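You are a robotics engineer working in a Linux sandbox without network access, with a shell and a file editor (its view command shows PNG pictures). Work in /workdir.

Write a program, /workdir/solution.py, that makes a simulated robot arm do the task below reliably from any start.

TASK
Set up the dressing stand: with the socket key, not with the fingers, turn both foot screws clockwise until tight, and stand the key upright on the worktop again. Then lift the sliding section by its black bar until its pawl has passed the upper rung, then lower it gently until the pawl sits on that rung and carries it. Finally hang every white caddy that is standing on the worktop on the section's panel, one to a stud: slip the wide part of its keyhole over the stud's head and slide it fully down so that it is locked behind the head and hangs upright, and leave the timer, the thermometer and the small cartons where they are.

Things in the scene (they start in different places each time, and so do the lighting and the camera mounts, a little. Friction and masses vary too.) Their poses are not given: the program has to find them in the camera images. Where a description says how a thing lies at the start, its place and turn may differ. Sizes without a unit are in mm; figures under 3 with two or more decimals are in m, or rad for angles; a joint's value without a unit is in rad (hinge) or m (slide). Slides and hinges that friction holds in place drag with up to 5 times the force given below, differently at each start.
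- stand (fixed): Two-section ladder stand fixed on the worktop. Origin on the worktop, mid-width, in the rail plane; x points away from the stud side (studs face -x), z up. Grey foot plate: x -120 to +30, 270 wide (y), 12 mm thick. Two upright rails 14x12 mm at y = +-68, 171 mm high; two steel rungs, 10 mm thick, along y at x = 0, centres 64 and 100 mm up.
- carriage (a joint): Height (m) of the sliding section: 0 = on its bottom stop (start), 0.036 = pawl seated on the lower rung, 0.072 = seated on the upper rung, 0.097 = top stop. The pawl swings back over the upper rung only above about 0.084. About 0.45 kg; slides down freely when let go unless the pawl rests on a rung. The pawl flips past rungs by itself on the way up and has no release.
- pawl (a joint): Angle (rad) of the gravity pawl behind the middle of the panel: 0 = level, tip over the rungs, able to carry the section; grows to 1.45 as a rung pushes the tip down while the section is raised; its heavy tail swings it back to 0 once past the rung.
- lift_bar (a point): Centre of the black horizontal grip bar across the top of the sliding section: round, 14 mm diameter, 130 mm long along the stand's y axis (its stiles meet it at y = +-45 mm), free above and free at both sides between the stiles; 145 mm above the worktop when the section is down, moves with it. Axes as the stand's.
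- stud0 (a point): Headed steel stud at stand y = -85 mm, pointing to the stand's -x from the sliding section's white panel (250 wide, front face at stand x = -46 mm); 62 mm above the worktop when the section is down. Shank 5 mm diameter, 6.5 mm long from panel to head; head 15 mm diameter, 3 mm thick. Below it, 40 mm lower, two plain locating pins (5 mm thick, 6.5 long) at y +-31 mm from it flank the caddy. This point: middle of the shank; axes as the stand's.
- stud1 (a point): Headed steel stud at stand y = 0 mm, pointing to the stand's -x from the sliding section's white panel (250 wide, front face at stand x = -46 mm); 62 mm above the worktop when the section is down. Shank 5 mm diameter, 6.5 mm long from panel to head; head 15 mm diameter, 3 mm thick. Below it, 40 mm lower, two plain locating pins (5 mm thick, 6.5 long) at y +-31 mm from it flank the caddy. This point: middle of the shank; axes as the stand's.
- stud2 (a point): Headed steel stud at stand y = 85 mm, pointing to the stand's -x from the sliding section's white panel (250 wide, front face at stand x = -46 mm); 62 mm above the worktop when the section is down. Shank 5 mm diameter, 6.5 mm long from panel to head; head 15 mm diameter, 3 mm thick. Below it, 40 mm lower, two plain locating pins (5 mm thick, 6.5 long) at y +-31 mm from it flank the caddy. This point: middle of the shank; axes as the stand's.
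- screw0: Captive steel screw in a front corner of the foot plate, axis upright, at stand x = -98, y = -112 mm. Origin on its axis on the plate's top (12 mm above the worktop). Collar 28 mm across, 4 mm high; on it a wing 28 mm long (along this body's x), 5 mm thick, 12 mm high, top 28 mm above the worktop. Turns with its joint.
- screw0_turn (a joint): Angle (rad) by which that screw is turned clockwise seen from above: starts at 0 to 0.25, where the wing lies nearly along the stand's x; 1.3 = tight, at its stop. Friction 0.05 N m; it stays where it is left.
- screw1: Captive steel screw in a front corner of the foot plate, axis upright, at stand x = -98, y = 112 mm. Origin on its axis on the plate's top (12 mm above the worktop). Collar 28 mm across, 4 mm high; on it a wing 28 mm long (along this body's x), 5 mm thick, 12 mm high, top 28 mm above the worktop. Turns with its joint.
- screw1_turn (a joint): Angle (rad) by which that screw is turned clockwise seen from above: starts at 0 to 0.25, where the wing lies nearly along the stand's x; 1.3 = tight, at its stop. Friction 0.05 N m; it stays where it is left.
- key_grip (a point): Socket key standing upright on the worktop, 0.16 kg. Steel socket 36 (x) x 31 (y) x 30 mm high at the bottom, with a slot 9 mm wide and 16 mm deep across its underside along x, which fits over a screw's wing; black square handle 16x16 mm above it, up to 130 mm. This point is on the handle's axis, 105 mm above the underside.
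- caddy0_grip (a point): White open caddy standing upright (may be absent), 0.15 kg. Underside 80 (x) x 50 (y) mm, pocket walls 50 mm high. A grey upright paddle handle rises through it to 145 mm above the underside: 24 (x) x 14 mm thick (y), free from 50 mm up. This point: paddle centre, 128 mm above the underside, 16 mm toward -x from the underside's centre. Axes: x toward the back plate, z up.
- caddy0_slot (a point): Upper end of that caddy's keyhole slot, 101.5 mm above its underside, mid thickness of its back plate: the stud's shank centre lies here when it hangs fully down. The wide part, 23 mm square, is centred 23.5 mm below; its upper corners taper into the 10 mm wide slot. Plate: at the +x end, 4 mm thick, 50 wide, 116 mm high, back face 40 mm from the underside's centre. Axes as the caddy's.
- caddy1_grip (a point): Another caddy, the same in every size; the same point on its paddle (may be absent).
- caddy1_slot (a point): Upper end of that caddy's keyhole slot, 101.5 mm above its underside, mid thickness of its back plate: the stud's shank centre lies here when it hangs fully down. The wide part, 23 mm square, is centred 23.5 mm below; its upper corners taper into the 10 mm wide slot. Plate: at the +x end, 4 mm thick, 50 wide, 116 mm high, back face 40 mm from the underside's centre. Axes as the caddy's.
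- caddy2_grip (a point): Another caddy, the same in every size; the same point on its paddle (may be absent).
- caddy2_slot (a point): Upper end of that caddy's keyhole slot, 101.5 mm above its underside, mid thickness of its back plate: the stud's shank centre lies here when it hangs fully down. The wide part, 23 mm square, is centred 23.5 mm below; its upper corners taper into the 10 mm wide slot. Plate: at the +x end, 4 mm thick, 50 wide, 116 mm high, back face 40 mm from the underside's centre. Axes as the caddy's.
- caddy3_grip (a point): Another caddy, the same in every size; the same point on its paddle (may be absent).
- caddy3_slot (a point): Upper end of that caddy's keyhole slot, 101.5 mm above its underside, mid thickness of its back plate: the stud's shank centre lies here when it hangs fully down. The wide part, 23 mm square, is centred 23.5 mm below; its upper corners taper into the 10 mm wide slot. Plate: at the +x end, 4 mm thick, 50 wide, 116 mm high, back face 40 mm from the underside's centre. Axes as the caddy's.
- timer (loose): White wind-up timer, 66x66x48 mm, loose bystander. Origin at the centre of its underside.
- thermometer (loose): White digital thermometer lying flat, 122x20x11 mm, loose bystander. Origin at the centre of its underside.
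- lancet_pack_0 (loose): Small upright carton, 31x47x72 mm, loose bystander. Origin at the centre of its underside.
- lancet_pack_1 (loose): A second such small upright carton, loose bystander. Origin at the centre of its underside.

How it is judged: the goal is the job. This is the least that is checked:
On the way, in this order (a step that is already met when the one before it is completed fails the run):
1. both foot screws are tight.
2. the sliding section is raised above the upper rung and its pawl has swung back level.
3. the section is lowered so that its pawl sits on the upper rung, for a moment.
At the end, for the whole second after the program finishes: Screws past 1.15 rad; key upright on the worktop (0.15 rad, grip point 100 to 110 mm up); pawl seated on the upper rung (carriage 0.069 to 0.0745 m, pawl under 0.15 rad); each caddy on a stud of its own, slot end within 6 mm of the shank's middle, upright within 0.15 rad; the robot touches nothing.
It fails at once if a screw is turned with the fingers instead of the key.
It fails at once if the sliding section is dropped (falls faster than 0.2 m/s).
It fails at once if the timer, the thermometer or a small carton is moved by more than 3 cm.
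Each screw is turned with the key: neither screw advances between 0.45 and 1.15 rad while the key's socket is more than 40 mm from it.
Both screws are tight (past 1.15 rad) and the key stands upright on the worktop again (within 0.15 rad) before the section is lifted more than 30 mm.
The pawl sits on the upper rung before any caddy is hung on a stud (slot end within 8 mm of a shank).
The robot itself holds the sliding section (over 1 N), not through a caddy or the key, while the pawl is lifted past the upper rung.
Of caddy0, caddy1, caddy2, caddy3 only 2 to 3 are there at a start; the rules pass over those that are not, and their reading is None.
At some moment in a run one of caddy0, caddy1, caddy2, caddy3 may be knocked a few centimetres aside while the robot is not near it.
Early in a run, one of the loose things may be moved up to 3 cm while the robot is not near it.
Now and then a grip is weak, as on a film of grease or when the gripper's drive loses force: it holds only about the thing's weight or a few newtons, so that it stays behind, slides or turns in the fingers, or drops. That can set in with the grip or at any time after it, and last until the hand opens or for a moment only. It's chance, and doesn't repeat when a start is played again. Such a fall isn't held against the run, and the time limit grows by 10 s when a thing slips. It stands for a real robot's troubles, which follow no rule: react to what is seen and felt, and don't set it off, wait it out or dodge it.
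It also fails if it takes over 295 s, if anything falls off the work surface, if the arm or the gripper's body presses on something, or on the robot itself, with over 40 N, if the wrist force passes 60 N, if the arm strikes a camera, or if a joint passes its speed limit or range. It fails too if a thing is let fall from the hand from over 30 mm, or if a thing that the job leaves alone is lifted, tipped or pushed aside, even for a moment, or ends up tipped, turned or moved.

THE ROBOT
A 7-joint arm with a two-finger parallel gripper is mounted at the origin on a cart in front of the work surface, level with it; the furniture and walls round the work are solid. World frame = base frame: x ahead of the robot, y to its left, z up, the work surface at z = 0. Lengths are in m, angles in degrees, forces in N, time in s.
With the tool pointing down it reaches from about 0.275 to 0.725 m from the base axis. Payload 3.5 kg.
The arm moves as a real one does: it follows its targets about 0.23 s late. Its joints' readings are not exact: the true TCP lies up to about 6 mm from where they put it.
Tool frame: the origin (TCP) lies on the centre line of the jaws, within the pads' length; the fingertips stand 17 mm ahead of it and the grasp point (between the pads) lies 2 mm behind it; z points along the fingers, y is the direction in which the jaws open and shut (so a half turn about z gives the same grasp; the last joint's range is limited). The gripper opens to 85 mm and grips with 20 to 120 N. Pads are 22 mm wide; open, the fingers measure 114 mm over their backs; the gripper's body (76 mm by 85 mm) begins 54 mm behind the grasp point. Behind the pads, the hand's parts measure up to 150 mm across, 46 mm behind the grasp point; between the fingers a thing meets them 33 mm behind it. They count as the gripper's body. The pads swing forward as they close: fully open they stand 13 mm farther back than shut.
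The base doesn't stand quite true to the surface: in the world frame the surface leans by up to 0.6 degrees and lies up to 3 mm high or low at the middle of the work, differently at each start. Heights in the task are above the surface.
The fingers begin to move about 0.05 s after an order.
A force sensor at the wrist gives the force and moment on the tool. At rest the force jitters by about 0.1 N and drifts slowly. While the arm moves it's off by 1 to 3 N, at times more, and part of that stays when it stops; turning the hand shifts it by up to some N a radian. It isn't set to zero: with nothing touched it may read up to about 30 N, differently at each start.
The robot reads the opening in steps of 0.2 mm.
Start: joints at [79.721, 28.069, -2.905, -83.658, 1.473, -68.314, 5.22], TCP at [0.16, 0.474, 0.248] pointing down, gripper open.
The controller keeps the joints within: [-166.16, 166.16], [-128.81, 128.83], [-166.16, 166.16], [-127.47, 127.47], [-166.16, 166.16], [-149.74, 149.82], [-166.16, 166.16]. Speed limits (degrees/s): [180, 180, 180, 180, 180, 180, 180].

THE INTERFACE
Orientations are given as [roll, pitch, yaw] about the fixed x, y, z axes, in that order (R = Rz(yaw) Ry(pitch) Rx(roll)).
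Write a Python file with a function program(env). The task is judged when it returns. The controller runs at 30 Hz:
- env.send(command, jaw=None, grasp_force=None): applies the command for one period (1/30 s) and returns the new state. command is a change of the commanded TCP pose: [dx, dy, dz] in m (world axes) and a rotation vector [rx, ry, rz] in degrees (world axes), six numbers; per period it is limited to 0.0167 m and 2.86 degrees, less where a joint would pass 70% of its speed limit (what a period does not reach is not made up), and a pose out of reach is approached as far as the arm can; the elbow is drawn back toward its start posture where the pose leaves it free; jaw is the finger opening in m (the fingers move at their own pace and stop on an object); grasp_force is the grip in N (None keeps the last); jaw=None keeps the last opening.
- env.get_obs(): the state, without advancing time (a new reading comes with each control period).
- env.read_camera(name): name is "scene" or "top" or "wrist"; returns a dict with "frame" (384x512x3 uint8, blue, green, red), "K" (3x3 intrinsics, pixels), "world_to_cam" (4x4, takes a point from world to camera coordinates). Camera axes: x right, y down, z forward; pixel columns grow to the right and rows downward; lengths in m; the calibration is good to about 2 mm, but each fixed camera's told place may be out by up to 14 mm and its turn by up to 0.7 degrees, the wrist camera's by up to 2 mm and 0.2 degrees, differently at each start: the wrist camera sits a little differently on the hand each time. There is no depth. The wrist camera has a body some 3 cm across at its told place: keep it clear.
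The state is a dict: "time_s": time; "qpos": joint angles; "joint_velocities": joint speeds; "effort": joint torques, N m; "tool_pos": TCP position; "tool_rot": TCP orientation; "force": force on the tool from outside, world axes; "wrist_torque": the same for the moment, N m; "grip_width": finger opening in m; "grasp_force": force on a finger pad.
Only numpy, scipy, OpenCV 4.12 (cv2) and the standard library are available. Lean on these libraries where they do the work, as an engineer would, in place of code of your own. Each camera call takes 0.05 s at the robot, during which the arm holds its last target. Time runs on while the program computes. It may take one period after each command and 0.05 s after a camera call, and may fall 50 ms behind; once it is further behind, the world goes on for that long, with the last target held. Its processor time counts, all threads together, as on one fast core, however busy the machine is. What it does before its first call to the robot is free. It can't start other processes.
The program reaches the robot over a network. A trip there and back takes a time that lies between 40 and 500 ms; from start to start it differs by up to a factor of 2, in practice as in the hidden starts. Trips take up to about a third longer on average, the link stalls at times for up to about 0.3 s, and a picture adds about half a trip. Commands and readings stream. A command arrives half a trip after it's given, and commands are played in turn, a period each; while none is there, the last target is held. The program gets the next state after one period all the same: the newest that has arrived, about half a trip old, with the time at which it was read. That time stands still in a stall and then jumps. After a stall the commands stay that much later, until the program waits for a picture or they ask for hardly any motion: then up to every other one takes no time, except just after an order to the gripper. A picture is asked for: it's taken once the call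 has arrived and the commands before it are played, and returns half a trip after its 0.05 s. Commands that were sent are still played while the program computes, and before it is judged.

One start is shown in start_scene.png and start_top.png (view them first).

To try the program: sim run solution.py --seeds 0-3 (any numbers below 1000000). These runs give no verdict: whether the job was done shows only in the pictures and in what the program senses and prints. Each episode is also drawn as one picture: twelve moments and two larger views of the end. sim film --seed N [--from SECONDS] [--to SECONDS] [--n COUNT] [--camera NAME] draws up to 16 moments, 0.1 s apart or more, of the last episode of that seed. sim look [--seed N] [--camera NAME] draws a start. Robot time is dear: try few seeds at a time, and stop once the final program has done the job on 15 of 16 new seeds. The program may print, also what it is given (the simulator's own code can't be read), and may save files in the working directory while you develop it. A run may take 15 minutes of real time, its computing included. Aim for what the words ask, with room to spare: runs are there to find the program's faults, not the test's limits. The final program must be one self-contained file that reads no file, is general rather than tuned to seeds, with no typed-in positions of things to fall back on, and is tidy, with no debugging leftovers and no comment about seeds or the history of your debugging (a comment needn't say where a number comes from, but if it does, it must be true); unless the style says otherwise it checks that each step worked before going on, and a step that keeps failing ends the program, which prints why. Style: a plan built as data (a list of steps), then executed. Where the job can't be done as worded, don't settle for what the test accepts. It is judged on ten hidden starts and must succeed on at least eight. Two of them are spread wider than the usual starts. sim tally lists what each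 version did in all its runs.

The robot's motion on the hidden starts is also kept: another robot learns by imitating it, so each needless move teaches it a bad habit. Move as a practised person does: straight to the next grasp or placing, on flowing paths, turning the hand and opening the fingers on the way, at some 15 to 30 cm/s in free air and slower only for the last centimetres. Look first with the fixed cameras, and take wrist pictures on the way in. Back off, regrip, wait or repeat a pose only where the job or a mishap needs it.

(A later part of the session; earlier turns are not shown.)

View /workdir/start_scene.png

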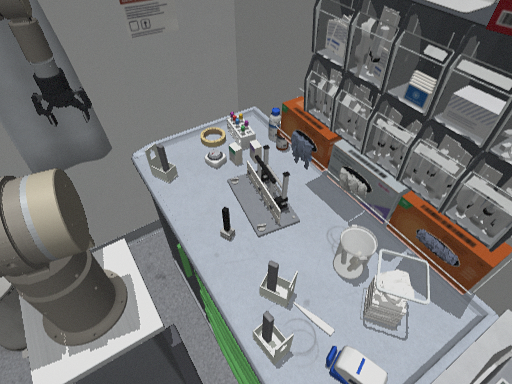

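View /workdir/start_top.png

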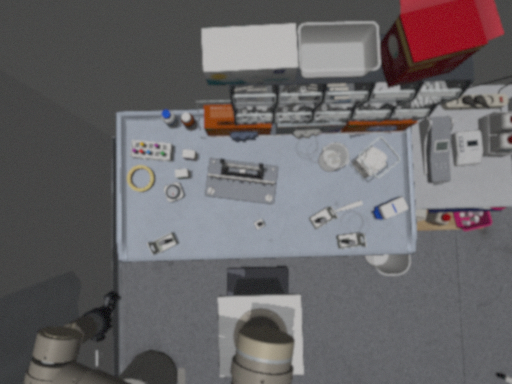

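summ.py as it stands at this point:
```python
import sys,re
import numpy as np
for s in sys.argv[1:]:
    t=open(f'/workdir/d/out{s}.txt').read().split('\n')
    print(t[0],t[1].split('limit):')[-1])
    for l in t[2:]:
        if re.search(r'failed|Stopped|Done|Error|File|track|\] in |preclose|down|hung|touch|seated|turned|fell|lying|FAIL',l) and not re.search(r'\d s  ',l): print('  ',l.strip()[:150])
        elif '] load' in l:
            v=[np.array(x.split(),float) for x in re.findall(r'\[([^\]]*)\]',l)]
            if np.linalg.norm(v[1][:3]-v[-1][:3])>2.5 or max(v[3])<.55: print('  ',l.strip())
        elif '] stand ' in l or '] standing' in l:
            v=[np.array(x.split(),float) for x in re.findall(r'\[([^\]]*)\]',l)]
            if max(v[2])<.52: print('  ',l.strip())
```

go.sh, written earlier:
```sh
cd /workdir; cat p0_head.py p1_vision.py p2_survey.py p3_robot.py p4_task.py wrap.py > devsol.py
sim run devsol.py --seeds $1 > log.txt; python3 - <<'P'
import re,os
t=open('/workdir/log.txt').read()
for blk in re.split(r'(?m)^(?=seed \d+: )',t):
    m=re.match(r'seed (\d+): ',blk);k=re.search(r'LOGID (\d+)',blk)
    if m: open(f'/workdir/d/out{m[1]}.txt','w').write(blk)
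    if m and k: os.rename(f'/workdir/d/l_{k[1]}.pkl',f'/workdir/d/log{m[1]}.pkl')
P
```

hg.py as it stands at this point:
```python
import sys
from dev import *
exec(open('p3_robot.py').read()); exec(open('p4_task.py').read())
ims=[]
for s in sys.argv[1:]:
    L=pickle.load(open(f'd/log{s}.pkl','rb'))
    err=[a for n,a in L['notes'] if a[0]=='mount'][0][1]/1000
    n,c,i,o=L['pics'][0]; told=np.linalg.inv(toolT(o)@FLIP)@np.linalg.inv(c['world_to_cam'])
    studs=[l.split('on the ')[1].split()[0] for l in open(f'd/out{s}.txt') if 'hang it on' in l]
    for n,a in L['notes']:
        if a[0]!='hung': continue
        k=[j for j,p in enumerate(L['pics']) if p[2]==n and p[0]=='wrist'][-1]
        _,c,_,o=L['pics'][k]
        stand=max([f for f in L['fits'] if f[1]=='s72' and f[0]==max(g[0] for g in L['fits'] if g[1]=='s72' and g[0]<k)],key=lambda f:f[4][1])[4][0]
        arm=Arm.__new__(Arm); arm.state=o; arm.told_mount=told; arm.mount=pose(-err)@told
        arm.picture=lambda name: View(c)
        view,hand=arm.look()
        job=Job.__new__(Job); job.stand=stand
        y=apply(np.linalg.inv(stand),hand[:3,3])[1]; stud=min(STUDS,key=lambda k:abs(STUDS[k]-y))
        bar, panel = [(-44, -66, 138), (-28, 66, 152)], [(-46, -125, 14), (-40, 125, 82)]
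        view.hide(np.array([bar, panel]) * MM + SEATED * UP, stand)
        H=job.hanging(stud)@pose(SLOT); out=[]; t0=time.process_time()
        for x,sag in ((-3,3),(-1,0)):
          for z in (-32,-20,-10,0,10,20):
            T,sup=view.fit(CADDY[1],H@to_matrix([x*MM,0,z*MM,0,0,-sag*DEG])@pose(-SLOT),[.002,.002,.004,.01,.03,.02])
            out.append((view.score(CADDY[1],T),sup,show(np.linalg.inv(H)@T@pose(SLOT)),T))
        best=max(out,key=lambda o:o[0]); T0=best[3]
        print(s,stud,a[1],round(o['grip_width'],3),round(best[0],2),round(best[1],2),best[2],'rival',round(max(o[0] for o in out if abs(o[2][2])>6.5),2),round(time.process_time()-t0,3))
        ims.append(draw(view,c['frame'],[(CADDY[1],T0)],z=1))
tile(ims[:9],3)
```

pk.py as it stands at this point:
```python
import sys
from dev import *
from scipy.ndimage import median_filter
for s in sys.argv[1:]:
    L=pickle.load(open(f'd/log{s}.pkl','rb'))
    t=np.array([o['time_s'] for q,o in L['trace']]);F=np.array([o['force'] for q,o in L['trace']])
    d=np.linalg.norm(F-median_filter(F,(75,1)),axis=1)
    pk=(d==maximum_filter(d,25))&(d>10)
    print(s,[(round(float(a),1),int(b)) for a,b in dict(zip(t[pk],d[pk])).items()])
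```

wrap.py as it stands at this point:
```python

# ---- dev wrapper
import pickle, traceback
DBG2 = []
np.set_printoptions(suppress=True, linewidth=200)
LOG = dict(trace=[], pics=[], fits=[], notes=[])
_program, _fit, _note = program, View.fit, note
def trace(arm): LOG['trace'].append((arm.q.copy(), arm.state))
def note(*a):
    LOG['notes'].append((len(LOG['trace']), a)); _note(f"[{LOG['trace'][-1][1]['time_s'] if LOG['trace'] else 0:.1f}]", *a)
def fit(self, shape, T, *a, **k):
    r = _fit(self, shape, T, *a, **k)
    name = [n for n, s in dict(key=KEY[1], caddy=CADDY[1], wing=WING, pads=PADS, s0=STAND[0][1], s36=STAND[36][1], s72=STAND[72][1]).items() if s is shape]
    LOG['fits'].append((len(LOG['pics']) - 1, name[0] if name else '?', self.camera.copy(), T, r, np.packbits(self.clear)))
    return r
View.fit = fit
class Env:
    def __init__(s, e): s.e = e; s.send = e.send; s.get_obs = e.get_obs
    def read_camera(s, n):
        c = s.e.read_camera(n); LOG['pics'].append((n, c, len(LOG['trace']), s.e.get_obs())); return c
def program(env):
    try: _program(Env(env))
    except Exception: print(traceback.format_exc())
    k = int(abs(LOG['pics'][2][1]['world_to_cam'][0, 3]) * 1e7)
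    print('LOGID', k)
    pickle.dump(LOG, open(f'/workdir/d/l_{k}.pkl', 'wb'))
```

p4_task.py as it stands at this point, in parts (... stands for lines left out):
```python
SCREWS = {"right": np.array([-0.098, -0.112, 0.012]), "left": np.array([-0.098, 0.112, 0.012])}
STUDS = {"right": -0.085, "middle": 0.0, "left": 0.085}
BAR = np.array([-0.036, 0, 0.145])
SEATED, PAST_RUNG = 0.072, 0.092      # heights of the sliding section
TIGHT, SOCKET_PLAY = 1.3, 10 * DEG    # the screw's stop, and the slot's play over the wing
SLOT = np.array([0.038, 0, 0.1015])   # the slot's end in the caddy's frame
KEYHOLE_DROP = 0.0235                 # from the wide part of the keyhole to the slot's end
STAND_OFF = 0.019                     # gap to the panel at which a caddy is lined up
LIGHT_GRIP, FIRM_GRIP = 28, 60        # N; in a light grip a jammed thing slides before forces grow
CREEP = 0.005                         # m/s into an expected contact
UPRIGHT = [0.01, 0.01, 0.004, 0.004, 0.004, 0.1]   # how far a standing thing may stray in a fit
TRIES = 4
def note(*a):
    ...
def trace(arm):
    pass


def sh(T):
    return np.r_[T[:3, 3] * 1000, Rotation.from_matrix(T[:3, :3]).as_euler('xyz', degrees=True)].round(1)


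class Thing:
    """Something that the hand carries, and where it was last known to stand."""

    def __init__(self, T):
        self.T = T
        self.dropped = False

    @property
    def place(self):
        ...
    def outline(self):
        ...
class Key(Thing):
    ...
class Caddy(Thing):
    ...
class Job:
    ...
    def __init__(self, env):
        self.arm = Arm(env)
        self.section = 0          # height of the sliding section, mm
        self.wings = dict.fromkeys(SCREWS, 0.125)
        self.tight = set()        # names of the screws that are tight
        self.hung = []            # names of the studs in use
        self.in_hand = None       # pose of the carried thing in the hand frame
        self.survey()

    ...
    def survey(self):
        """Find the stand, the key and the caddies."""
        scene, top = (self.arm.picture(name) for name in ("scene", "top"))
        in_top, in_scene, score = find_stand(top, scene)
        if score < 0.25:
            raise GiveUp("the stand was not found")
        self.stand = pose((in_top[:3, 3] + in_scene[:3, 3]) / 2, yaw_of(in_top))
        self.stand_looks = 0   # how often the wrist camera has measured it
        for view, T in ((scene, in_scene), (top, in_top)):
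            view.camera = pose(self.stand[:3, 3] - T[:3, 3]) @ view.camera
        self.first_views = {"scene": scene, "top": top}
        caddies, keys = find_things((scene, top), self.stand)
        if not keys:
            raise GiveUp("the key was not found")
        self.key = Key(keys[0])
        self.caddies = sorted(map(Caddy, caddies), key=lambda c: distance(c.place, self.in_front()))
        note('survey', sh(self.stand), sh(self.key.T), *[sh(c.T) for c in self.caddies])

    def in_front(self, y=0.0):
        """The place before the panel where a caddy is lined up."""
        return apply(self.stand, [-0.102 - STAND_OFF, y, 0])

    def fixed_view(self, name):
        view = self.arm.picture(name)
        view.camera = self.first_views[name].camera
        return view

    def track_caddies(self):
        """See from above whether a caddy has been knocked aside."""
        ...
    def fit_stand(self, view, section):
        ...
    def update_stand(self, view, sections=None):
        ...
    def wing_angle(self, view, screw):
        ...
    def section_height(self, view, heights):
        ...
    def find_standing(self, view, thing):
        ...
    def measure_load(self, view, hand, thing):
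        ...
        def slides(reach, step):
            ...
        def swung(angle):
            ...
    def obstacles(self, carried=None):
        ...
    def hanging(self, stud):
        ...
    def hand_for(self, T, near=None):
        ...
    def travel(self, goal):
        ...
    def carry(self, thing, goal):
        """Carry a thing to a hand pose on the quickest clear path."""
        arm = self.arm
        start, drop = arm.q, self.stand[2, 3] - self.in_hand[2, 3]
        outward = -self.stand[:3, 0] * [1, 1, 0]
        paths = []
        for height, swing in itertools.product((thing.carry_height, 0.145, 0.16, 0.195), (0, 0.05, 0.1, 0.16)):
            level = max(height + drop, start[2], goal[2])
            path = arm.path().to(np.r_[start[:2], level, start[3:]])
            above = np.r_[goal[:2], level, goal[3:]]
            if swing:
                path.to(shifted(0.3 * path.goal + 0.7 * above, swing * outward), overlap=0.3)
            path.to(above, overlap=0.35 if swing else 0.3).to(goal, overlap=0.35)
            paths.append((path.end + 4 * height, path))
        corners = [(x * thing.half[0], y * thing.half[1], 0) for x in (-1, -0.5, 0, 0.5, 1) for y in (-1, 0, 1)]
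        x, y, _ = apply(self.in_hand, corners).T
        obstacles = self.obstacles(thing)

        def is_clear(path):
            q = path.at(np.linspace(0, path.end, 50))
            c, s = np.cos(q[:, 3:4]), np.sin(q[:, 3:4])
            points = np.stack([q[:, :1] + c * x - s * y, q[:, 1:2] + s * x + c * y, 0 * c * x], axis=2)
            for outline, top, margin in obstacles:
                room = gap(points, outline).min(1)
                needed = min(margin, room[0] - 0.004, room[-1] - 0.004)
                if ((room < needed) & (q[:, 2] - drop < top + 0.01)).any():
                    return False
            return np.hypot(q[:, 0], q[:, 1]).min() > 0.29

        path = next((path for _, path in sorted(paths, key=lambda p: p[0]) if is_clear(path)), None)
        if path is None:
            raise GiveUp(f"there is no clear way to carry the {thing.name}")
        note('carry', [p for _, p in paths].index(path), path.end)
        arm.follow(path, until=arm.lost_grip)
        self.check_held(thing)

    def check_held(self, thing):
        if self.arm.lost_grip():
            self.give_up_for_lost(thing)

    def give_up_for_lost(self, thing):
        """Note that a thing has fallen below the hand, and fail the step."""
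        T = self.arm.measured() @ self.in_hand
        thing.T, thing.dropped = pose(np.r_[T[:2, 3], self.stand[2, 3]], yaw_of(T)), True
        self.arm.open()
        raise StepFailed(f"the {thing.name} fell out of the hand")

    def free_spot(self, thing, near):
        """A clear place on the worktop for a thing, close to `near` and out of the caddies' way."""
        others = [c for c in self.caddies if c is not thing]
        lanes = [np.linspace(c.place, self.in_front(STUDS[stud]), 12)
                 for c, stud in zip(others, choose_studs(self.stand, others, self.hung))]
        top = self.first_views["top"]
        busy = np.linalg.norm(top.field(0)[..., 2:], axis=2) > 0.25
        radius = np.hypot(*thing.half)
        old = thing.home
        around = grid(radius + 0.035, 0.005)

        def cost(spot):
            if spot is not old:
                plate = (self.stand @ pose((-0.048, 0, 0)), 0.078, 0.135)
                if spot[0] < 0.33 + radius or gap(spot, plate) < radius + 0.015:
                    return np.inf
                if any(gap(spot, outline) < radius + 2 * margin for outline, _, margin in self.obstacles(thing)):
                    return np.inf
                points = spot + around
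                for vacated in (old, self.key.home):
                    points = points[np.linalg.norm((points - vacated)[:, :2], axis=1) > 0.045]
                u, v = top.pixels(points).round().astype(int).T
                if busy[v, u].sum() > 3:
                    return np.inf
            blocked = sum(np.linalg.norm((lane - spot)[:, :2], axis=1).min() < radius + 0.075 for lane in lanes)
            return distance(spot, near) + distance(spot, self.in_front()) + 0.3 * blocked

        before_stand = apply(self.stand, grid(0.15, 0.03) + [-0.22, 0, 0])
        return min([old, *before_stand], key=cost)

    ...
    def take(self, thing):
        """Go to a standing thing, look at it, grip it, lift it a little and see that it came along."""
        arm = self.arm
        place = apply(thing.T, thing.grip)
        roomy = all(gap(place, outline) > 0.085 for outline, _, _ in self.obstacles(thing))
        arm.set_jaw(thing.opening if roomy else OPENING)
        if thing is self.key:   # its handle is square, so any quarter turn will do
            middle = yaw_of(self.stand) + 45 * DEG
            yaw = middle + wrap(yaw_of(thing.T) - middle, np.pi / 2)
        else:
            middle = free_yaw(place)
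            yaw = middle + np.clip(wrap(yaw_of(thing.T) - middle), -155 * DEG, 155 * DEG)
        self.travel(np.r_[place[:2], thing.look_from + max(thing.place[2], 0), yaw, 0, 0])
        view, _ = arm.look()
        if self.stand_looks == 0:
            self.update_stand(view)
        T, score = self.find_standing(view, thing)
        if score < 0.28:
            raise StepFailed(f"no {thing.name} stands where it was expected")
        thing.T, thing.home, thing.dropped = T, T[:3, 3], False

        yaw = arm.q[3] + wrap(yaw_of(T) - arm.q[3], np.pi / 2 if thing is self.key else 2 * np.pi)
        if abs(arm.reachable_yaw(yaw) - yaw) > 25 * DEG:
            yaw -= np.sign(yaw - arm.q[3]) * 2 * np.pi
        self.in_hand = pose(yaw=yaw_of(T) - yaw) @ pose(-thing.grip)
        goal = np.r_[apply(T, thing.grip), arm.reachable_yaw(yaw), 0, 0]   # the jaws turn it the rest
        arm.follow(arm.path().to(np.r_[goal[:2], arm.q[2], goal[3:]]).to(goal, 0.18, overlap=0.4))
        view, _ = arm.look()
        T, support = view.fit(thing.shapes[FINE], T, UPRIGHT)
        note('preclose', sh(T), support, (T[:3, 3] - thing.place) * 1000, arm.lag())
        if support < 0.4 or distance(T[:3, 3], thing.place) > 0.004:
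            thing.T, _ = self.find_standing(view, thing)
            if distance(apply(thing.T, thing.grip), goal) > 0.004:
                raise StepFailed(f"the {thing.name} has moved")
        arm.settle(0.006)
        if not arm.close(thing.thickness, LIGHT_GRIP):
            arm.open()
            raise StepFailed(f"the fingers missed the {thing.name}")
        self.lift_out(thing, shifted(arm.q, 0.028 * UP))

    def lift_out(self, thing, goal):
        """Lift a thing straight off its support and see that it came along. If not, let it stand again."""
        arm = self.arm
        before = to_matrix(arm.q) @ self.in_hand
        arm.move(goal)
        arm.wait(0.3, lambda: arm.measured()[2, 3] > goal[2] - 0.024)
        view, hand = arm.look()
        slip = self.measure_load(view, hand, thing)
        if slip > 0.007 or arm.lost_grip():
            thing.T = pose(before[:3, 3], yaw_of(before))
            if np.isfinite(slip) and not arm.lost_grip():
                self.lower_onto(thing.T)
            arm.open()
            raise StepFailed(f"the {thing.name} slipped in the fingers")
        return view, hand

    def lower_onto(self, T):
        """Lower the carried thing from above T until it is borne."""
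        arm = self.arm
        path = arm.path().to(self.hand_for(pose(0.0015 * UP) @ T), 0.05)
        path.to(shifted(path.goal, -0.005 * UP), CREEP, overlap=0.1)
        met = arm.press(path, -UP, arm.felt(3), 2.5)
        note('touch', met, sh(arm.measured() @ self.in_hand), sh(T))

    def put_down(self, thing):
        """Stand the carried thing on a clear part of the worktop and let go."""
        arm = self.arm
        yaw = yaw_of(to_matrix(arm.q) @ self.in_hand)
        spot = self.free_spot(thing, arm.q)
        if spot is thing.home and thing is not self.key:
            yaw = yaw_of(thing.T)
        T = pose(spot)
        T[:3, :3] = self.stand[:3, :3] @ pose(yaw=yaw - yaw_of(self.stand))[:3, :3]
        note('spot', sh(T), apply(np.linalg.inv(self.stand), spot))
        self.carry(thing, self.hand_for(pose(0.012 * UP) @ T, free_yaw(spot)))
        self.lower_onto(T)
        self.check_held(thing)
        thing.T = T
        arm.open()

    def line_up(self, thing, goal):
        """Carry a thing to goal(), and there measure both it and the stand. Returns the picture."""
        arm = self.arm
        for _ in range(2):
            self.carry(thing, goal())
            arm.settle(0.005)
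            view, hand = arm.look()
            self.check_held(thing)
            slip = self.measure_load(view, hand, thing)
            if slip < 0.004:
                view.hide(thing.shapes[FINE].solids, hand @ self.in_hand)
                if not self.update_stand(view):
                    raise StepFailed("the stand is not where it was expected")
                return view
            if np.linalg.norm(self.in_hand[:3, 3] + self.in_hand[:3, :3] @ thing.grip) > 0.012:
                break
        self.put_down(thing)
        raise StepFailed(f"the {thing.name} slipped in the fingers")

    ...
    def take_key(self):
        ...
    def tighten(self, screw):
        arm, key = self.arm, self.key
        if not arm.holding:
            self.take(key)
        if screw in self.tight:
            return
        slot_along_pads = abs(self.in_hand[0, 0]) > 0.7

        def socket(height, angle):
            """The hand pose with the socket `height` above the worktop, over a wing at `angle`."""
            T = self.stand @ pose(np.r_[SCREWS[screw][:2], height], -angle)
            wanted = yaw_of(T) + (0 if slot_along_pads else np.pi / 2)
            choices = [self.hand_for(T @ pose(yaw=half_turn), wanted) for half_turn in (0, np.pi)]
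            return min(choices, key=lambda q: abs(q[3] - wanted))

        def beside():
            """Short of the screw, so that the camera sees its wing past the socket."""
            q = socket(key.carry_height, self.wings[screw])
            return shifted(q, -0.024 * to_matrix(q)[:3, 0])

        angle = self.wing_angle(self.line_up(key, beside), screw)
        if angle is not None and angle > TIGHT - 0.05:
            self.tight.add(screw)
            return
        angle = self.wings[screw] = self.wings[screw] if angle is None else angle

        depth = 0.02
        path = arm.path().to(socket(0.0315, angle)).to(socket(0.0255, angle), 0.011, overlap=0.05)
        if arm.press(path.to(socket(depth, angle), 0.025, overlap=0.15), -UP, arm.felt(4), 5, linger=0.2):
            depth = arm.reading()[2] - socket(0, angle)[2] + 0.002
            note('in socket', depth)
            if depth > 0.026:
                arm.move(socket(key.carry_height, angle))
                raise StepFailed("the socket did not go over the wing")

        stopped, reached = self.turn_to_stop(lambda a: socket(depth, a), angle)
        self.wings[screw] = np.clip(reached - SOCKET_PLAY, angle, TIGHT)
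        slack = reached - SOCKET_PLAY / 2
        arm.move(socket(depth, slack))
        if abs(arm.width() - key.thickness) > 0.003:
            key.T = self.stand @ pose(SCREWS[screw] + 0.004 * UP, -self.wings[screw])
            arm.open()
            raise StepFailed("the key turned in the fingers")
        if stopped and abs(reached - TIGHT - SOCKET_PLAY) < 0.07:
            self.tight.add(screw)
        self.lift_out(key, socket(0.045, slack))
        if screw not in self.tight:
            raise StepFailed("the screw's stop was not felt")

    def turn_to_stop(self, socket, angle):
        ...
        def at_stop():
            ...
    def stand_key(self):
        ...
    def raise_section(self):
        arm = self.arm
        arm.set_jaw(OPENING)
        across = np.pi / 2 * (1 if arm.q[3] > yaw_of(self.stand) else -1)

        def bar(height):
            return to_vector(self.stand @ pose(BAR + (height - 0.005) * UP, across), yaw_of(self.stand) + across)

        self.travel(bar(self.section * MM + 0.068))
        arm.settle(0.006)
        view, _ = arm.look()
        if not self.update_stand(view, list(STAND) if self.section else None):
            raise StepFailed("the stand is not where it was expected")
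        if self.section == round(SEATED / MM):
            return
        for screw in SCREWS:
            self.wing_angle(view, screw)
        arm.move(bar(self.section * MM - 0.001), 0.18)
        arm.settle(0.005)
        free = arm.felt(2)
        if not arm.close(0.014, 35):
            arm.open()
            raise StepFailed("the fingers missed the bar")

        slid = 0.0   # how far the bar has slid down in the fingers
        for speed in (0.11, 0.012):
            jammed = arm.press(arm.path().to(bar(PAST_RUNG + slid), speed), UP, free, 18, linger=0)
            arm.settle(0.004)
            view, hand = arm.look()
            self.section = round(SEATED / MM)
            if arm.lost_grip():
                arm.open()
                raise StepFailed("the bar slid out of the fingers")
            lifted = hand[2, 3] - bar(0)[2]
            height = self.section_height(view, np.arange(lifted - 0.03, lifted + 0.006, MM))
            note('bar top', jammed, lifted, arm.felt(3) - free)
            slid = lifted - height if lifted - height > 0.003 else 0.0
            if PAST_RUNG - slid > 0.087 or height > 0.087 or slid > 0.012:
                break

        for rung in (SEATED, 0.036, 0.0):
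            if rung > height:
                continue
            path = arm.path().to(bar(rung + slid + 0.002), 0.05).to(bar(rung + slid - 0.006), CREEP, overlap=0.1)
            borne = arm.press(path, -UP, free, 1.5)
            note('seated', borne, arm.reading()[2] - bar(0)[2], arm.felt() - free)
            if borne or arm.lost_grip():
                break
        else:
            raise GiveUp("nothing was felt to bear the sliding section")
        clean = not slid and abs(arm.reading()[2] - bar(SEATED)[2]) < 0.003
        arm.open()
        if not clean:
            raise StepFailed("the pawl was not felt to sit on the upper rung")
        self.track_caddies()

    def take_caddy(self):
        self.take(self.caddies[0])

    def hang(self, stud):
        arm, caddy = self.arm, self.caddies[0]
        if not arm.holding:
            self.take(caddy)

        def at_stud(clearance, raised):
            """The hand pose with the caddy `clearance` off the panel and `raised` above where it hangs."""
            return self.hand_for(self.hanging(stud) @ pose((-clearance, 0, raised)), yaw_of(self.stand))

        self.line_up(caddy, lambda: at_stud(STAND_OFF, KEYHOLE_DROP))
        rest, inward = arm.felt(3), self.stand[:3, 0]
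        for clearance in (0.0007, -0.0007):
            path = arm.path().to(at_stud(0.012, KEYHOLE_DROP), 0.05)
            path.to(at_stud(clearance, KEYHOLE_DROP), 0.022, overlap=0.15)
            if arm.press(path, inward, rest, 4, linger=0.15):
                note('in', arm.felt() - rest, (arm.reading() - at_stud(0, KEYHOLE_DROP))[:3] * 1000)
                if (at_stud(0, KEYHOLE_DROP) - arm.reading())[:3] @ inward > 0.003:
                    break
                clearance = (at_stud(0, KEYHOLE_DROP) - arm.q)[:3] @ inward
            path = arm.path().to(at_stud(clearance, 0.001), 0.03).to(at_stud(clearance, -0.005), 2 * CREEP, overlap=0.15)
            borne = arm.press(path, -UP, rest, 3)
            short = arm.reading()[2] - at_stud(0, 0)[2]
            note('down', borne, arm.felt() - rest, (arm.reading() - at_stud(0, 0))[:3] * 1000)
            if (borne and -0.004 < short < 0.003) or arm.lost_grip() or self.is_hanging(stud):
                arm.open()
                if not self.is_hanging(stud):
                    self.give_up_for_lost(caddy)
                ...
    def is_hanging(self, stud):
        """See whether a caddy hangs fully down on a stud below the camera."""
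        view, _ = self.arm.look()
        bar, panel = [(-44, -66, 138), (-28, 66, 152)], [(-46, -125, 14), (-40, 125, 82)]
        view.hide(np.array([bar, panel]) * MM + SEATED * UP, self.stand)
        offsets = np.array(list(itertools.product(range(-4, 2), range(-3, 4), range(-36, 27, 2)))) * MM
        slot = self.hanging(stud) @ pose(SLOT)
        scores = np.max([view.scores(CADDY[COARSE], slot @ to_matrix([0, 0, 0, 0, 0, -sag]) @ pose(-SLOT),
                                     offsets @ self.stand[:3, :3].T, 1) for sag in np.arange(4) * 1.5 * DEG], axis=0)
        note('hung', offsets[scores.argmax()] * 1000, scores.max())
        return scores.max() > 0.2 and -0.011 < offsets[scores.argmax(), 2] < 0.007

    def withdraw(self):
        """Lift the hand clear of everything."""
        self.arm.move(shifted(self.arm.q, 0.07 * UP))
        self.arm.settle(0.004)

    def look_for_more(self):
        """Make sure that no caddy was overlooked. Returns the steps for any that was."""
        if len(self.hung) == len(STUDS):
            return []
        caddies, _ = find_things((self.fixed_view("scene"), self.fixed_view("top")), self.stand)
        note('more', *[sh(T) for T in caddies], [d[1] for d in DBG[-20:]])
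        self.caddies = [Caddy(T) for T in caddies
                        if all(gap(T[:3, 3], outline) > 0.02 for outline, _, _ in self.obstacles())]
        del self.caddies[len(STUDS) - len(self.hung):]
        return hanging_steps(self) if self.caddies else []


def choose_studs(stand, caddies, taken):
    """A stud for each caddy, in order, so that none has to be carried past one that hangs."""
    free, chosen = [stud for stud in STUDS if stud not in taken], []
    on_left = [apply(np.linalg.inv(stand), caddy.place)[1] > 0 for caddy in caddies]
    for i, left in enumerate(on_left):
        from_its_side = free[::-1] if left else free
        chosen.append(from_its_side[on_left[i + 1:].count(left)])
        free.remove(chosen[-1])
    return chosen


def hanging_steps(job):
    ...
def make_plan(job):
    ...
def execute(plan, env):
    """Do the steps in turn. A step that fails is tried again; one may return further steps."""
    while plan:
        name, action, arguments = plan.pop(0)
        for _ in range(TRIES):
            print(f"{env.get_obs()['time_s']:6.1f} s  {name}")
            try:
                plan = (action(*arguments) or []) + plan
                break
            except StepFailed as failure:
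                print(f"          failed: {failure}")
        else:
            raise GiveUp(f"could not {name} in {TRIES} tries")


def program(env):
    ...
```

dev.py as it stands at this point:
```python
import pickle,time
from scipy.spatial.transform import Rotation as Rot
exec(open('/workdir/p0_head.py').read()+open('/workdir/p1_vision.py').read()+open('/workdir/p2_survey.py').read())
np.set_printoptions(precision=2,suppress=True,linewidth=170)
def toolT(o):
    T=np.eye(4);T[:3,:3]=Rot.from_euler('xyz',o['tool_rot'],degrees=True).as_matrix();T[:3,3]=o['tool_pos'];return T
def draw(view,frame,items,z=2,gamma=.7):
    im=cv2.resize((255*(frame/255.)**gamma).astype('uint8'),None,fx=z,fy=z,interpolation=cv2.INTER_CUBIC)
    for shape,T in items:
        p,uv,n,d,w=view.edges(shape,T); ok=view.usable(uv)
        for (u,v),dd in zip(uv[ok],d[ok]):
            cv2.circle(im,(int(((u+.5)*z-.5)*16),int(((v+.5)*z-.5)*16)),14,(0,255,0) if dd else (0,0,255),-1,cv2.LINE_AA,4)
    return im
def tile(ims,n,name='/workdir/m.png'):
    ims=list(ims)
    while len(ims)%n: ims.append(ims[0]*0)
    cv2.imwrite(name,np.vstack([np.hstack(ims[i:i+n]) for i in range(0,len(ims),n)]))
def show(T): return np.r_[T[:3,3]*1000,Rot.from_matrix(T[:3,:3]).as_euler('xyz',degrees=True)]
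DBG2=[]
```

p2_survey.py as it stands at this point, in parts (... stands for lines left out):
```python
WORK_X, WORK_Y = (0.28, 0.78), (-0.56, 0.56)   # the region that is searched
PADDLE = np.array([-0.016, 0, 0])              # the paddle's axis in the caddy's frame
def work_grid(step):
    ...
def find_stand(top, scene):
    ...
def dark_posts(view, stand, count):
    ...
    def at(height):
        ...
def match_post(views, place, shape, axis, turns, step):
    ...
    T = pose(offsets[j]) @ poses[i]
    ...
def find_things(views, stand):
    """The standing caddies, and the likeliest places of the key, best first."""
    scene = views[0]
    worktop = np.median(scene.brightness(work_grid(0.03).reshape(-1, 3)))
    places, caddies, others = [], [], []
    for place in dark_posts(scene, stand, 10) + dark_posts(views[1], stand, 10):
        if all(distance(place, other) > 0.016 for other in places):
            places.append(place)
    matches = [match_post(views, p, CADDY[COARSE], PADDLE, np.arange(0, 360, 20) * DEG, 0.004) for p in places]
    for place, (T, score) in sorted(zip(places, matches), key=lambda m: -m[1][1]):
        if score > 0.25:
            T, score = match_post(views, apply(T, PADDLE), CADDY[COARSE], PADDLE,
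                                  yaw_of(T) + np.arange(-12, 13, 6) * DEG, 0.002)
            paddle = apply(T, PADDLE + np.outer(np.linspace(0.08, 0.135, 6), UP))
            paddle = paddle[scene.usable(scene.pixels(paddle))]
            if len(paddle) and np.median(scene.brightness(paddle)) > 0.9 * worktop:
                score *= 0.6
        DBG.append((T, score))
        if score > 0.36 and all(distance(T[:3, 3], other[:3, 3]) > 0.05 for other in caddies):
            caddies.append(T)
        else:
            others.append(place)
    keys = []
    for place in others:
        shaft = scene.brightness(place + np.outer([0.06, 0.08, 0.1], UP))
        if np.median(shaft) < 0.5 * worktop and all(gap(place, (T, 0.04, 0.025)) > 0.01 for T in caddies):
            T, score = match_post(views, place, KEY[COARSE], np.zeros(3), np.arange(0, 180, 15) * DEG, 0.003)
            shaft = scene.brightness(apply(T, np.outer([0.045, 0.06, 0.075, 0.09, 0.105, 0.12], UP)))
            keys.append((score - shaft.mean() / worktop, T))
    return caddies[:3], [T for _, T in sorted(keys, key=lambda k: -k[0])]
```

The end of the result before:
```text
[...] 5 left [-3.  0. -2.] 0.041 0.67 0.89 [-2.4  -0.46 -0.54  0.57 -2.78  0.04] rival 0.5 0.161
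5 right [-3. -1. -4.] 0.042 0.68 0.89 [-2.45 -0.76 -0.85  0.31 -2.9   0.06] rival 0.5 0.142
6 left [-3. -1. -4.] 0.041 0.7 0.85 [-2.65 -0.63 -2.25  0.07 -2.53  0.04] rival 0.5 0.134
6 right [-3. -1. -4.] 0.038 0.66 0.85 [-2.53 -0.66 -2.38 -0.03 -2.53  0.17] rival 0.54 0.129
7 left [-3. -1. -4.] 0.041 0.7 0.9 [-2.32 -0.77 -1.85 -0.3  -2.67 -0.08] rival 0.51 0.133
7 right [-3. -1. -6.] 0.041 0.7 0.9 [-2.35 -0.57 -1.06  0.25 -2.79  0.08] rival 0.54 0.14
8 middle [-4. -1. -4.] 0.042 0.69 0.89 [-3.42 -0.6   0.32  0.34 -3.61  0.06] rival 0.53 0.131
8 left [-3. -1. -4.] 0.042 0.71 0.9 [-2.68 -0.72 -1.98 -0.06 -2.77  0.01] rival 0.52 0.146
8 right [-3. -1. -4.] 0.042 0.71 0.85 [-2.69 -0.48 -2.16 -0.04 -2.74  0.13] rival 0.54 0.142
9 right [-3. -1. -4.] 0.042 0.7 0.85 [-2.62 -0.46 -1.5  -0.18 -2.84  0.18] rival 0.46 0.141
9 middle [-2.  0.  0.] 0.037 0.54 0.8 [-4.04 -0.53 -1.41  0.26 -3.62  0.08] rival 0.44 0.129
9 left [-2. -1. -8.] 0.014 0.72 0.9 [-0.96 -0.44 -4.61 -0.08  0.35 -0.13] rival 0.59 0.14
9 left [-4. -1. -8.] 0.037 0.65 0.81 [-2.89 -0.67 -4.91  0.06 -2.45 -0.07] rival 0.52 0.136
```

```bash
cd /workdir && grep -h "\] standing" d/out{1,2,3,4,5,6,7,8,9,10,11,12}.txt | sed -E 's/.*\] (\[[^]]*\]) guess.*/\1/' | tr '\n' ' '; cat > fs.py <<'P'
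import sys
from dev import *
exec(open('p3_robot.py').read()); exec(open('p4_task.py').read())
note=lambda *a:None
for s in sys.argv[1:]:
    L=pickle.load(open(f'd/log{s}.pkl','rb'))
    err=[a for n,a in L['notes'] if a[0]=='mount'][0][1]/1000
    n,c,i,o=L['pics'][0]; told=np.linalg.inv(toolT(o)@FLIP)@np.linalg.inv(c['world_to_cam'])
    res=[]
    for n,a in L['notes']:
        if a[0]!='standing': continue
        k=[j for j,p in enumerate(L['pics']) if p[2]==n and p[0]=='wrist'][-1]
        _,c,_,o=L['pics'][k]
        arm=Arm.__new__(Arm); arm.state=o; arm.told_mount=told; arm.mount=pose(-err)@told
        arm.picture=lambda name: View(c)
        view,hand=arm.look()
        job=Job.__new__(Job); job.caddies=[]
        T=pose(a[1][:3]/1000,a[1][5]*DEG)
        iskey=len(a[2])==2
        t0=time.process_time()
        r=job.find_standing(view,(Caddy if iskey else Key)(T))
        sup=view.fit((CADDY if iskey else KEY)[1],r[0],UPRIGHT)[1]
        res.append(f"{'C' if iskey else 'K'}{r[1]:.2f}/{sup:.2f}({time.process_time()-t0:.2f})")
    print(s,*res)
P
python3 fs.py 4 5 6 7 8 9 10 11 12; which pyflakes flake8 pycodestyle
```

```text
[0.612 0.365] [0.681] [0.696] [0.456] [0.456] [0.411] [0.411] [0.534] [0.585 0.35 ] [0.795] [0.657] [0.645] [0.46  0.341] [0.603] [0.531] [0.656 0.461] [0.716 0.396] [0.649 0.41 ] [0.658] [0.729] [0.668] [0.453 0.629] [0.694] [0.729] [0.627 0.393] [0.651] [0.717] [0.731] [0.547 0.32 ] [0.662] [0.657] [0.514 0.333] [0.761] [0.716] [0.736] [0.591 0.4  ] [0.742] [0.735] [0.657] [0.584 0.402] [0.726] [0.734] [0.734] [0.57  0.363] [0.753] [0.627 0.382] [0.744] [0.644] [0.709] 4 C0.16/0.23(0.82) C0.22/0.24(1.02) C0.21/0.31(0.94) K0.42/0.60(0.26) K0.27/0.40(0.29) K0.43/0.57(0.24)
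5 C0.17/0.25(0.77) K0.29/0.44(0.41) K0.36/0.56(0.42)
6 C0.15/0.21(0.86) K0.31/0.46(0.43) K0.31/0.44(0.41) K0.30/0.44(0.40)
7 C0.20/0.28(0.91) K0.40/0.52(0.22) K0.31/0.43(0.28)
8 C0.21/0.19(0.96) K0.33/0.38(0.45) K0.37/0.59(0.48) K0.34/0.49(0.45)
9 C0.16/0.24(0.87) K0.47/0.61(0.21) K0.38/0.45(0.08) K0.30/0.41(0.27)
10 C0.20/0.28(1.01) K0.30/0.43(0.48) K0.23/0.29(0.43) K0.36/0.46(0.38)
11 C0.19/0.25(0.97) K0.36/0.32(0.43)
12 C0.21/0.31(0.88) K0.46/0.57(0.21) K0.38/0.45(0.09) K0.28/0.35(0.25)
/bin/pyflakes
which: no flake8 in (/usr/local/sbin:/usr/local/bin:/usr/sbin:/usr/bin:/sbin:/bin)
which: no pycodestyle in (/usr/local/sbin:/usr/local/bin:/usr/sbin:/usr/bin:/sbin:/bin)
```

```bash
cd /workdir && cp p4_task.py p4_v8.bak && python3 - <<'P'
s=open('p4_task.py').read()
def rep(a,b,n=1):
    global s
    assert s.count(a)==n,(a,s.count(a))
    s=s.replace(a,b)
def between(a,b,new):
    global s
    i=s.index(a); j=s.index(b,i)
    s=s[:i]+new+s[j:]
between('def note(*a):','class Thing:','')
rep('''        self.T = T
        self.dropped = False
''','''        self.T = T
        self.home = T[:3, 3]   # where it was last taken from
        self.misses = 0        # looks in a row that have not found it
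''')
rep('''        self.in_hand = None       # pose''','''        self.empty = []           # places where a caddy seemed to stand but did not
        self.in_hand = None       # pose''')
rep('''        caddies, keys = find_things((scene, top), self.stand)
        if not keys:
            raise GiveUp("the key was not found")
        self.key = Key(keys[0])
''','''        caddies, key = find_things((scene, top), self.stand)
        if key is None:
            raise GiveUp("the key was not found")
        self.key = Key(key)
''')
rep('''    def fixed_view(self, name):
''','''    def foot_plate(self):
        return self.stand @ pose((-0.045, 0, 0)), 0.075, 0.135

    def fixed_view(self, name):
''')
# carry planner
between('        for height, swing in itertools.product(','        corners = [','''        detours = [(0, 0), *itertools.product((0.7, 0.35, 0.0), (0.05, 0.1, 0.16))]   # where on the way, how far out
        for height, (share, swing) in itertools.product((thing.carry_height, 0.145, 0.16, 0.195, 0.25), detours):
            level = max(height + drop, start[2], goal[2])
            path = arm.path().to(np.r_[start[:2], level, start[3:]])
            above = np.r_[goal[:2], level, goal[3:]]
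            if swing:
                path.to(shifted((1 - share) * path.goal + share * above, swing * outward), overlap=0.3)
            path.to(above, overlap=0.35 if swing else 0.3).to(goal, overlap=0.35)
            paths.append((path.end + 4 * height, path))
''')
between('    def check_held(self, thing):','    def free_spot','''    def check_held(self, thing):
        if self.arm.lost_grip():
            raise self.fallen(thing)

    def fallen(self, thing):
        """Note that a thing has fallen below the hand. Returns the failure to raise."""
        T = self.arm.measured() @ self.in_hand
        floor = self.stand[2, 3] + (0.012 if gap(T[:3, 3], self.foot_plate()) == 0 else 0)
        thing.T = pose(np.r_[T[:2, 3], floor], yaw_of(T))
        self.arm.open()
        return StepFailed(f"the {thing.name} fell out of the hand")

''')
rep('''                plate = (self.stand @ pose((-0.048, 0, 0)), 0.078, 0.135)
                if spot[0] < 0.33 + radius or gap(spot, plate) < radius + 0.015:''','''                if spot[0] < 0.33 + radius or gap(spot, self.foot_plate()) < radius + 0.02:''')
rep('''        self.travel(np.r_[place[:2], thing.look_from + max(thing.place[2], 0), yaw, 0, 0])
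''','''        height = thing.look_from + max(thing.place[2], 0) + (0.1 if thing.misses else 0)   # higher to see more
        self.travel(np.r_[place[:2], height, yaw, 0, 0])
''')
rep('''        if score < 0.28:
            raise StepFailed(f"no {thing.name} stands where it was expected")
        thing.T, thing.home, thing.dropped = T, T[:3, 3], False
''','''        if score < 0.3:
            thing.misses += 1
            raise StepFailed(f"no {thing.name} stands where it was expected")
        thing.T, thing.misses = T, 0
        if gap(thing.place, self.foot_plate()) > 0.015:
            thing.home = thing.place
''')
rep('''            raise StepFailed(f"the {thing.name} slipped in the fingers")
        return view, hand
''','''            raise StepFailed(f"the {thing.name} slipped in the fingers")
''')
rep('''        met = arm.press(path, -UP, arm.felt(3), 2.5)
        note('touch', met, ''','''        arm.press(path, -UP, arm.felt(3), 2.5)
        note('touch', ''')
rep('''        thing.T = T
        arm.open()

    def line_up''','''        arm.open()
        thing.T, support = arm.look()[0].fit(thing.shapes[FINE], T, UPRIGHT)
        note('stands', sh(thing.T), support)
        if support < 0.45:
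            raise StepFailed(f"the {thing.name} was not seen to stand")

    def line_up''')
rep('''        for screw in SCREWS:
            self.wing_angle(view, screw)
''','')
rep("jammed = arm.press(","arm.press(")
rep("note('bar top', jammed, lifted","note('bar top', lifted")
rep('''    def take_caddy(self):
        self.take(self.caddies[0])
''','''    def take_caddy(self):
        """Take the next caddy. If two looks have shown none there, plan the rest anew without it."""
        if self.caddies[0].misses < 2:
            return self.take(self.caddies[0])
        self.empty.append(self.caddies.pop(0).place)
        return hanging_steps(self)
''')
rep("self.give_up_for_lost(caddy)","raise self.fallen(caddy)")
rep("(borne and -0.004 < short < 0.003)","(borne and -0.0055 < short < 0.002)")
between("        offsets = np.array(list(itertools.product(range(-4, 2)","    def withdraw",'''        slot, shape = self.hanging(stud) @ pose(SLOT), CADDY[FINE]
        out, sag = (0.001, 0) if self.arm.holding else (0.003, 3 * DEG)   # let go, it leans on the stud's head
        starts = [slot @ to_matrix([-out, 0, z * MM, 0, 0, -sag]) @ pose(-SLOT) for z in (-32, -20, -10, 0, 10, 20)]
        fits = [view.fit(shape, T, [0.002, 0.002, 0.004, 0.01, 0.03, 0.02]) for T in starts]
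        T, support = max(fits, key=lambda fit: view.score(shape, fit[0]))
        note('hung', sh(np.linalg.inv(slot) @ T @ pose(SLOT)), support)
        return support > 0.55 and -0.009 < apply(T, SLOT)[2] - slot[2, 3] < 0.004

''')
between('''        self.caddies = [Caddy(T) for T in caddies
''','def choose_studs','''        self.caddies = [Caddy(T) for T in caddies
                        if all(gap(T[:3, 3], outline) > 0.02 for outline, _, _ in self.obstacles())
                        and all(distance(T[:3, 3], place) > 0.015 for place in self.empty)]
        del self.caddies[len(STUDS) - len(self.hung):]
        if self.caddies:
            return hanging_steps(self)
        if self.empty or len(self.hung) < 2:
            raise GiveUp(f"{len(self.hung)} hung, and no further caddy was found standing")
        return []


''')
rep('''"""Do the steps in turn. A step that fails is tried again; one may return further steps."""''','''"""Do the steps in turn. A step that fails is tried again; one may return a new rest of the plan."""''')
rep("plan = (action(*arguments) or []) + plan","plan = action(*arguments) or plan")
open('p4_task.py','w').write(s)

s=open('p2_survey.py').read()
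rep('"""The standing caddies, and the likeliest places of the key, best first."""','"""The poses of the standing caddies, and the likeliest pose of the key (None if there is none)."""')
rep("    return caddies[:3], [T for _, T in sorted(keys, key=lambda k: -k[0])]","    return caddies[:3], max(keys, key=lambda k: k[0], default=(0, None))[1]")
open('p2_survey.py','w').write(s)

s=open('wrap.py').read()
rep("_program, _fit, _note = program, View.fit, note","""_program, _fit = program, View.fit
def _note(*a): print('   ', *[np.round(np.array(x, float), 3) if not isinstance(x, str) else x for x in a])
def sh(T): return np.r_[T[:3, 3] * 1000, Rotation.from_matrix(T[:3, :3]).as_euler('xyz', degrees=True)].round(1)""")
open('wrap.py','w').write(s)
P
cat > build.sh <<'P'
cd /workdir; cat p0_head.py p1_vision.py p2_survey.py p3_robot.py p4_task.py | grep -vE '^\s*(note\(|trace\(|DBG|self\.last =)' > solution.py; pyflakes solution.py; awk 'length>120{print FILENAME": "FNR": "length}' solution.py; wc -l solution.py
P
bash build.sh; sed -i 's/|down|hung|/|down|hung|stands|carry|/' summ.py; bash go.sh 11,13-15; python3 summ.py 11 13 14 15; python3 pk.py 11 13 14 15
```

```text
solution.py: 1248: 121
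1346 solution.py
seed 11: ran (65.71 s, 1.18 s of it while the program computed)  {'wrist_N': 19.25, 'joint_speed': 0.49}
   [4.6] preclose [ 415.5 -132.8   -1.6   -0.4   -0.3    8.2] 0.88 [-1.353  0.663 -5.543] 0.007
   [5.6] load [  -1.2   -0.7 -110.2   -0.2   -1.2    0.1] [0.643 0.65  0.674 0.694] [0.736 0.785 0.786 0.792] was [   0.    0. -103.    0.    0.   -0.]
   [8.0] touch [ 416.  -133.6    1.8   -0.     0.     7.6] [ 416.5 -133.4    4.9    0.     0.     7.7]
   failed: the key slipped in the fingers
   [9.9] preclose [ 416.2 -133.8   -1.8   -0.8   -0.3    9.8] 0.812 [-0.594 -1.206 -3.856] 0.006
   [10.9] load [  -0.8   -1.  -109.4   -0.3   -1.3    0.2] [0.581 0.6   0.634 0.65 ] [0.752 0.772 0.791 0.756] was [   0.    0. -103.    0.    0.    0.]
   [10.9] carry 0.0 0.737
   [16.1] turned 1.0 1.502 [-0.042 -0.04  -0.042 -0.046 -0.05   0.1  ] 0.015
   [16.8] carry 1.0 1.263
   [22.4] turned 1.0 1.484 [-0.153 -0.156 -0.163 -0.164 -0.174 -0.018] 0.015
   [23.2] carry 4.0 0.878
   [25.7] touch [386.4 127.8  -1.9   0.1  -0.1 -91.4] [386.7 128.   -0.2   0.1  -0.1 -91.3]
   [25.9] stands [387.1 127.8  -1.6   0.3  -0.  -90.8] 0.856
   [32.3] seated 1.0 0.072 [-0.053  2.901  4.283  0.529 -0.054 -0.001]
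   [32.5] track 0.106 0.483 [ 522.7 -168.9    2.4    0.     0.    92. ] [ 572.7 -163.9    2.4    0.     0.    92. ] 0.0
   [36.8] preclose [ 571.2 -157.4   -1.5   -0.7    0.1   87.2] 0.887 [-0.331  0.03   1.404] 0.005
   [37.8] carry 6.0 2.161
   [43.4] down 1.0 [-1.737  0.065  5.968  0.04  -0.031  0.008] [-0.669 -0.087 -1.562]
   [43.6] hung [-3.3 -0.2 -0.2  0.8 -3.7  0.1] 0.903
   [46.8] preclose [371.6 333.4  -4.3   0.3  -0.2 -45.7] 0.846 [ 0.555 -1.669 -1.168] 0.006
   [47.8] load [  18.4   -0.1 -120.7   -0.    -0.4    0.1] [0.804 0.79 ] [0.842 0.848] was [  16.    0. -120.    0.    0.    0.]
   [47.8] carry 0.0 1.357
   [52.5] down 1.0 [-0.887  0.54   5.123 -0.009 -0.014  0.009] [-0.717 -0.001 -2.353]
   [52.7] hung [-2.2 -0.3 -1.4  0.1 -2.8  0. ] 0.919
   [56.8] preclose [ 455.5 -344.6   -1.2   -0.2   -0.5  -16.4] 0.905 [0.054 1.608 0.991] 0.005
   [57.8] carry 4.0 1.792
   [63.0] down 1.0 [-1.19   0.34   6.93   0.004 -0.045  0.016] [-0.684 -0.152 -2.255]
   [63.2] hung [-2.4 -0.4 -1.   0.  -2.9  0.2] 0.909
   Done.
seed 13: ran (57.78 s, 1.24 s of it while the program computed)  {'wrist_N': 35.09, 'joint_speed': 0.55}
   [4.3] preclose [500.2 -40.5   3.8   0.   -0.1  50.5] 0.821 [-0.673 -0.257  0.279] 0.006
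   [5.5] carry 4.0 0.973
   [10.8] turned 1.0 1.473 [1.073 1.107 1.136 1.165 1.18  1.238] 0.015
   [11.5] carry 20.0 2.171
   [18.0] turned 1.0 1.479 [1.246 1.278 1.297 1.326 1.358 1.385] 0.015
   [18.7] carry 20.0 2.165
   [21.8] touch [432.9  -8.7   5.7   0.4  -0.  -80.1] [432.2  -8.    2.3   0.3   0.  -80. ]
   [22.1] stands [432.7  -7.7   3.4   0.2   0.  -80. ] 0.847
   [28.9] seated 1.0 0.072 [ 3.094 -2.171  3.376 -0.418 -0.581  0.011]
   [29.0] track -0.017 0.135 [490.4 129.6   3.7   0.    0.  -66. ] [ 555.4  189.6    3.7    0.     0.  -102. ] 0.0
   [31.4] preclose [490.3 134.3   3.1   0.2   0.  -61.9] 0.891 [-0.089  0.054  0.342] 0.006
   [32.3] carry 4.0 1.223
   [36.7] down 1.0 [-1.791  0.513  5.171  0.087 -0.01   0.017] [-0.777 -0.207 -1.226]
   [36.9] hung [-3.3 -0.7 -0.3  0.1 -3.5  0.1] 0.864
   [39.9] preclose [388.9 260.1   4.    0.1   0.1 -79.4] 0.903 [-0.243  0.121  0.116] 0.006
   [40.9] carry 4.0 1.486
   [45.6] down 1.0 [-1.333  0.124  4.984  0.046 -0.006  0.009] [-0.716 -0.144 -1.553]
   [45.8] hung [-2.5 -0.6 -1.   0.  -2.7  0.1] 0.876
   [49.5] preclose [ 381.1 -323.2    2.4   -0.1   -0.3    4.8] 0.871 [-0.621  0.104  0.051] 0.007
   [50.4] carry 0.0 1.788
   [55.2] down 1.0 [-1.171  0.396  4.873  0.084 -0.026  0.02 ] [-0.739 -0.599 -1.586]
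   [55.4] hung [-2.6 -0.9 -0.7  0.2 -2.8  0.1] 0.817
   Done.
seed 14: ran (50.17 s, 1.82 s of it while the program computed)  {'wrist_N': 15.25, 'joint_speed': 0.44}
   [4.6] preclose [459.3 -57.6   3.2  -0.4  -0.3  41.2] 0.776 [-0.495 -0.297  0.132] 0.005
   [5.5] carry 0.0 0.888
   [10.8] turned 1.0 1.491 [0.556 0.561 0.549 0.566 0.569 0.636] 0.015
   [11.5] carry 1.0 1.256
   [14.8] in socket 0.029
   failed: the socket did not go over the wing
   [15.1] carry 0.0 0.327
   [19.5] turned 1.0 1.486 [0.414 0.419 0.433 0.443 0.453 0.585] 0.015
   [20.3] carry 7.0 0.611
   [22.3] touch [483.5 107.2   1.4   0.8  -0.3 -73.9] [483.6 107.1   1.3   0.7  -0.3 -73.8]
   [22.4] stands [484.8 106.8   2.5   0.8  -0.2 -74.8] 0.844
   [28.9] seated 1.0 0.072 [ 2.925 -0.12   3.719 -0.049 -0.532 -0.013]
   [31.7] preclose [ 500.4 -175.     2.3    0.2   -0.7  -37.1] 0.882 [ 0.524 -0.7    2.491] 0.006
   [32.7] carry 0.0 1.263
   [37.2] down 1.0 [-1.474  0.164  6.296  0.096  0.02   0.025] [-0.827 -0.305 -1.329]
   [37.4] hung [-3.6 -0.9 -0.6  0.2 -3.5 -0. ] 0.887
   [40.7] preclose [ 433.9 -251.5    2.2    0.6   -0.3  -92.4] 0.863 [-0.141 -0.482  1.035] 0.006
   [41.7] carry 4.0 1.774
   [46.8] down 1.0 [-0.879  0.033  5.174  0.098 -0.003  0.027] [-0.996 -0.325 -1.85 ]
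   [47.0] hung [-2.5 -0.7 -1.3  0.1 -2.8  0.1] 0.852
   Done.
seed 15: ran (46.11 s, 1.33 s of it while the program computed)  {'wrist_N': 14.85, 'joint_speed': 0.55}
   [4.4] preclose [ 462.7  -83.    -0.1   -0.     0.1 -139.3] 0.859 [-0.748  1.777 -0.039] 0.007
   [5.6] carry 1.0 0.734
   [10.5] turned 1.0 1.496 [-0.025 -0.008 -0.011 -0.024 -0.024  0.032] 0.015
   [11.2] carry 1.0 1.256
   [16.7] turned 1.0 1.498 [-0.002 -0.005 -0.014 -0.017 -0.007  0.082] 0.015
   [17.4] carry 4.0 0.898
   [19.2] touch [459.1 -51.3   0.8  -0.6   0.1 120.1] [459.2 -51.7  -1.1  -0.5   0.1 120.1]
   [19.4] stands [458.7 -51.7  -1.   -0.6   0.  120.3] 0.854
   [25.2] seated 1.0 0.072 [-2.432  6.073  3.689  1.08   0.528  0.017]
   [28.1] preclose [ 447.6 -222.5   -3.6    0.4   -0.3  -19.7] 0.942 [ 0.773  0.904 -0.775] 0.005
   [28.9] carry 0.0 1.134
   [33.2] down 1.0 [-0.93   0.869  5.452  0.17   0.02   0.055] [-0.822 -0.521 -1.688]
   [33.3] hung [-2.6 -1.  -1.5 -0.3 -2.8 -0.1] 0.903
   [36.9] preclose [485.4 274.5  -1.3   0.6   0.3 -72.4] 0.699 [-0.425  0.207  1.12 ] 0.008
   [37.8] carry 1.0 1.677
   [42.9] down 1.0 [-1.071 -0.1    5.698  0.16  -0.031  0.044] [-0.797 -0.418 -2.448]
   [43.1] hung [-2.4 -0.6 -2.3  0.1 -2.6 -0. ] 0.874
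   Done.
11 [(16.4, 10), (25.8, 21), (32.4, 13), (43.5, 18), (47.5, 13), (52.6, 14), (57.6, 10), (63.1, 18)]
13 [(22.1, 37), (26.1, 11), (29.0, 11), (31.9, 10), (36.8, 13), (40.6, 11), (45.7, 12), (55.3, 12)]
14 [(5.1, 21), (22.4, 17), (29.0, 12), (37.3, 16), (41.3, 17), (46.9, 14)]
15 [(19.3, 16), (22.5, 14), (33.3, 13), (37.5, 15), (43.0, 10)]
```

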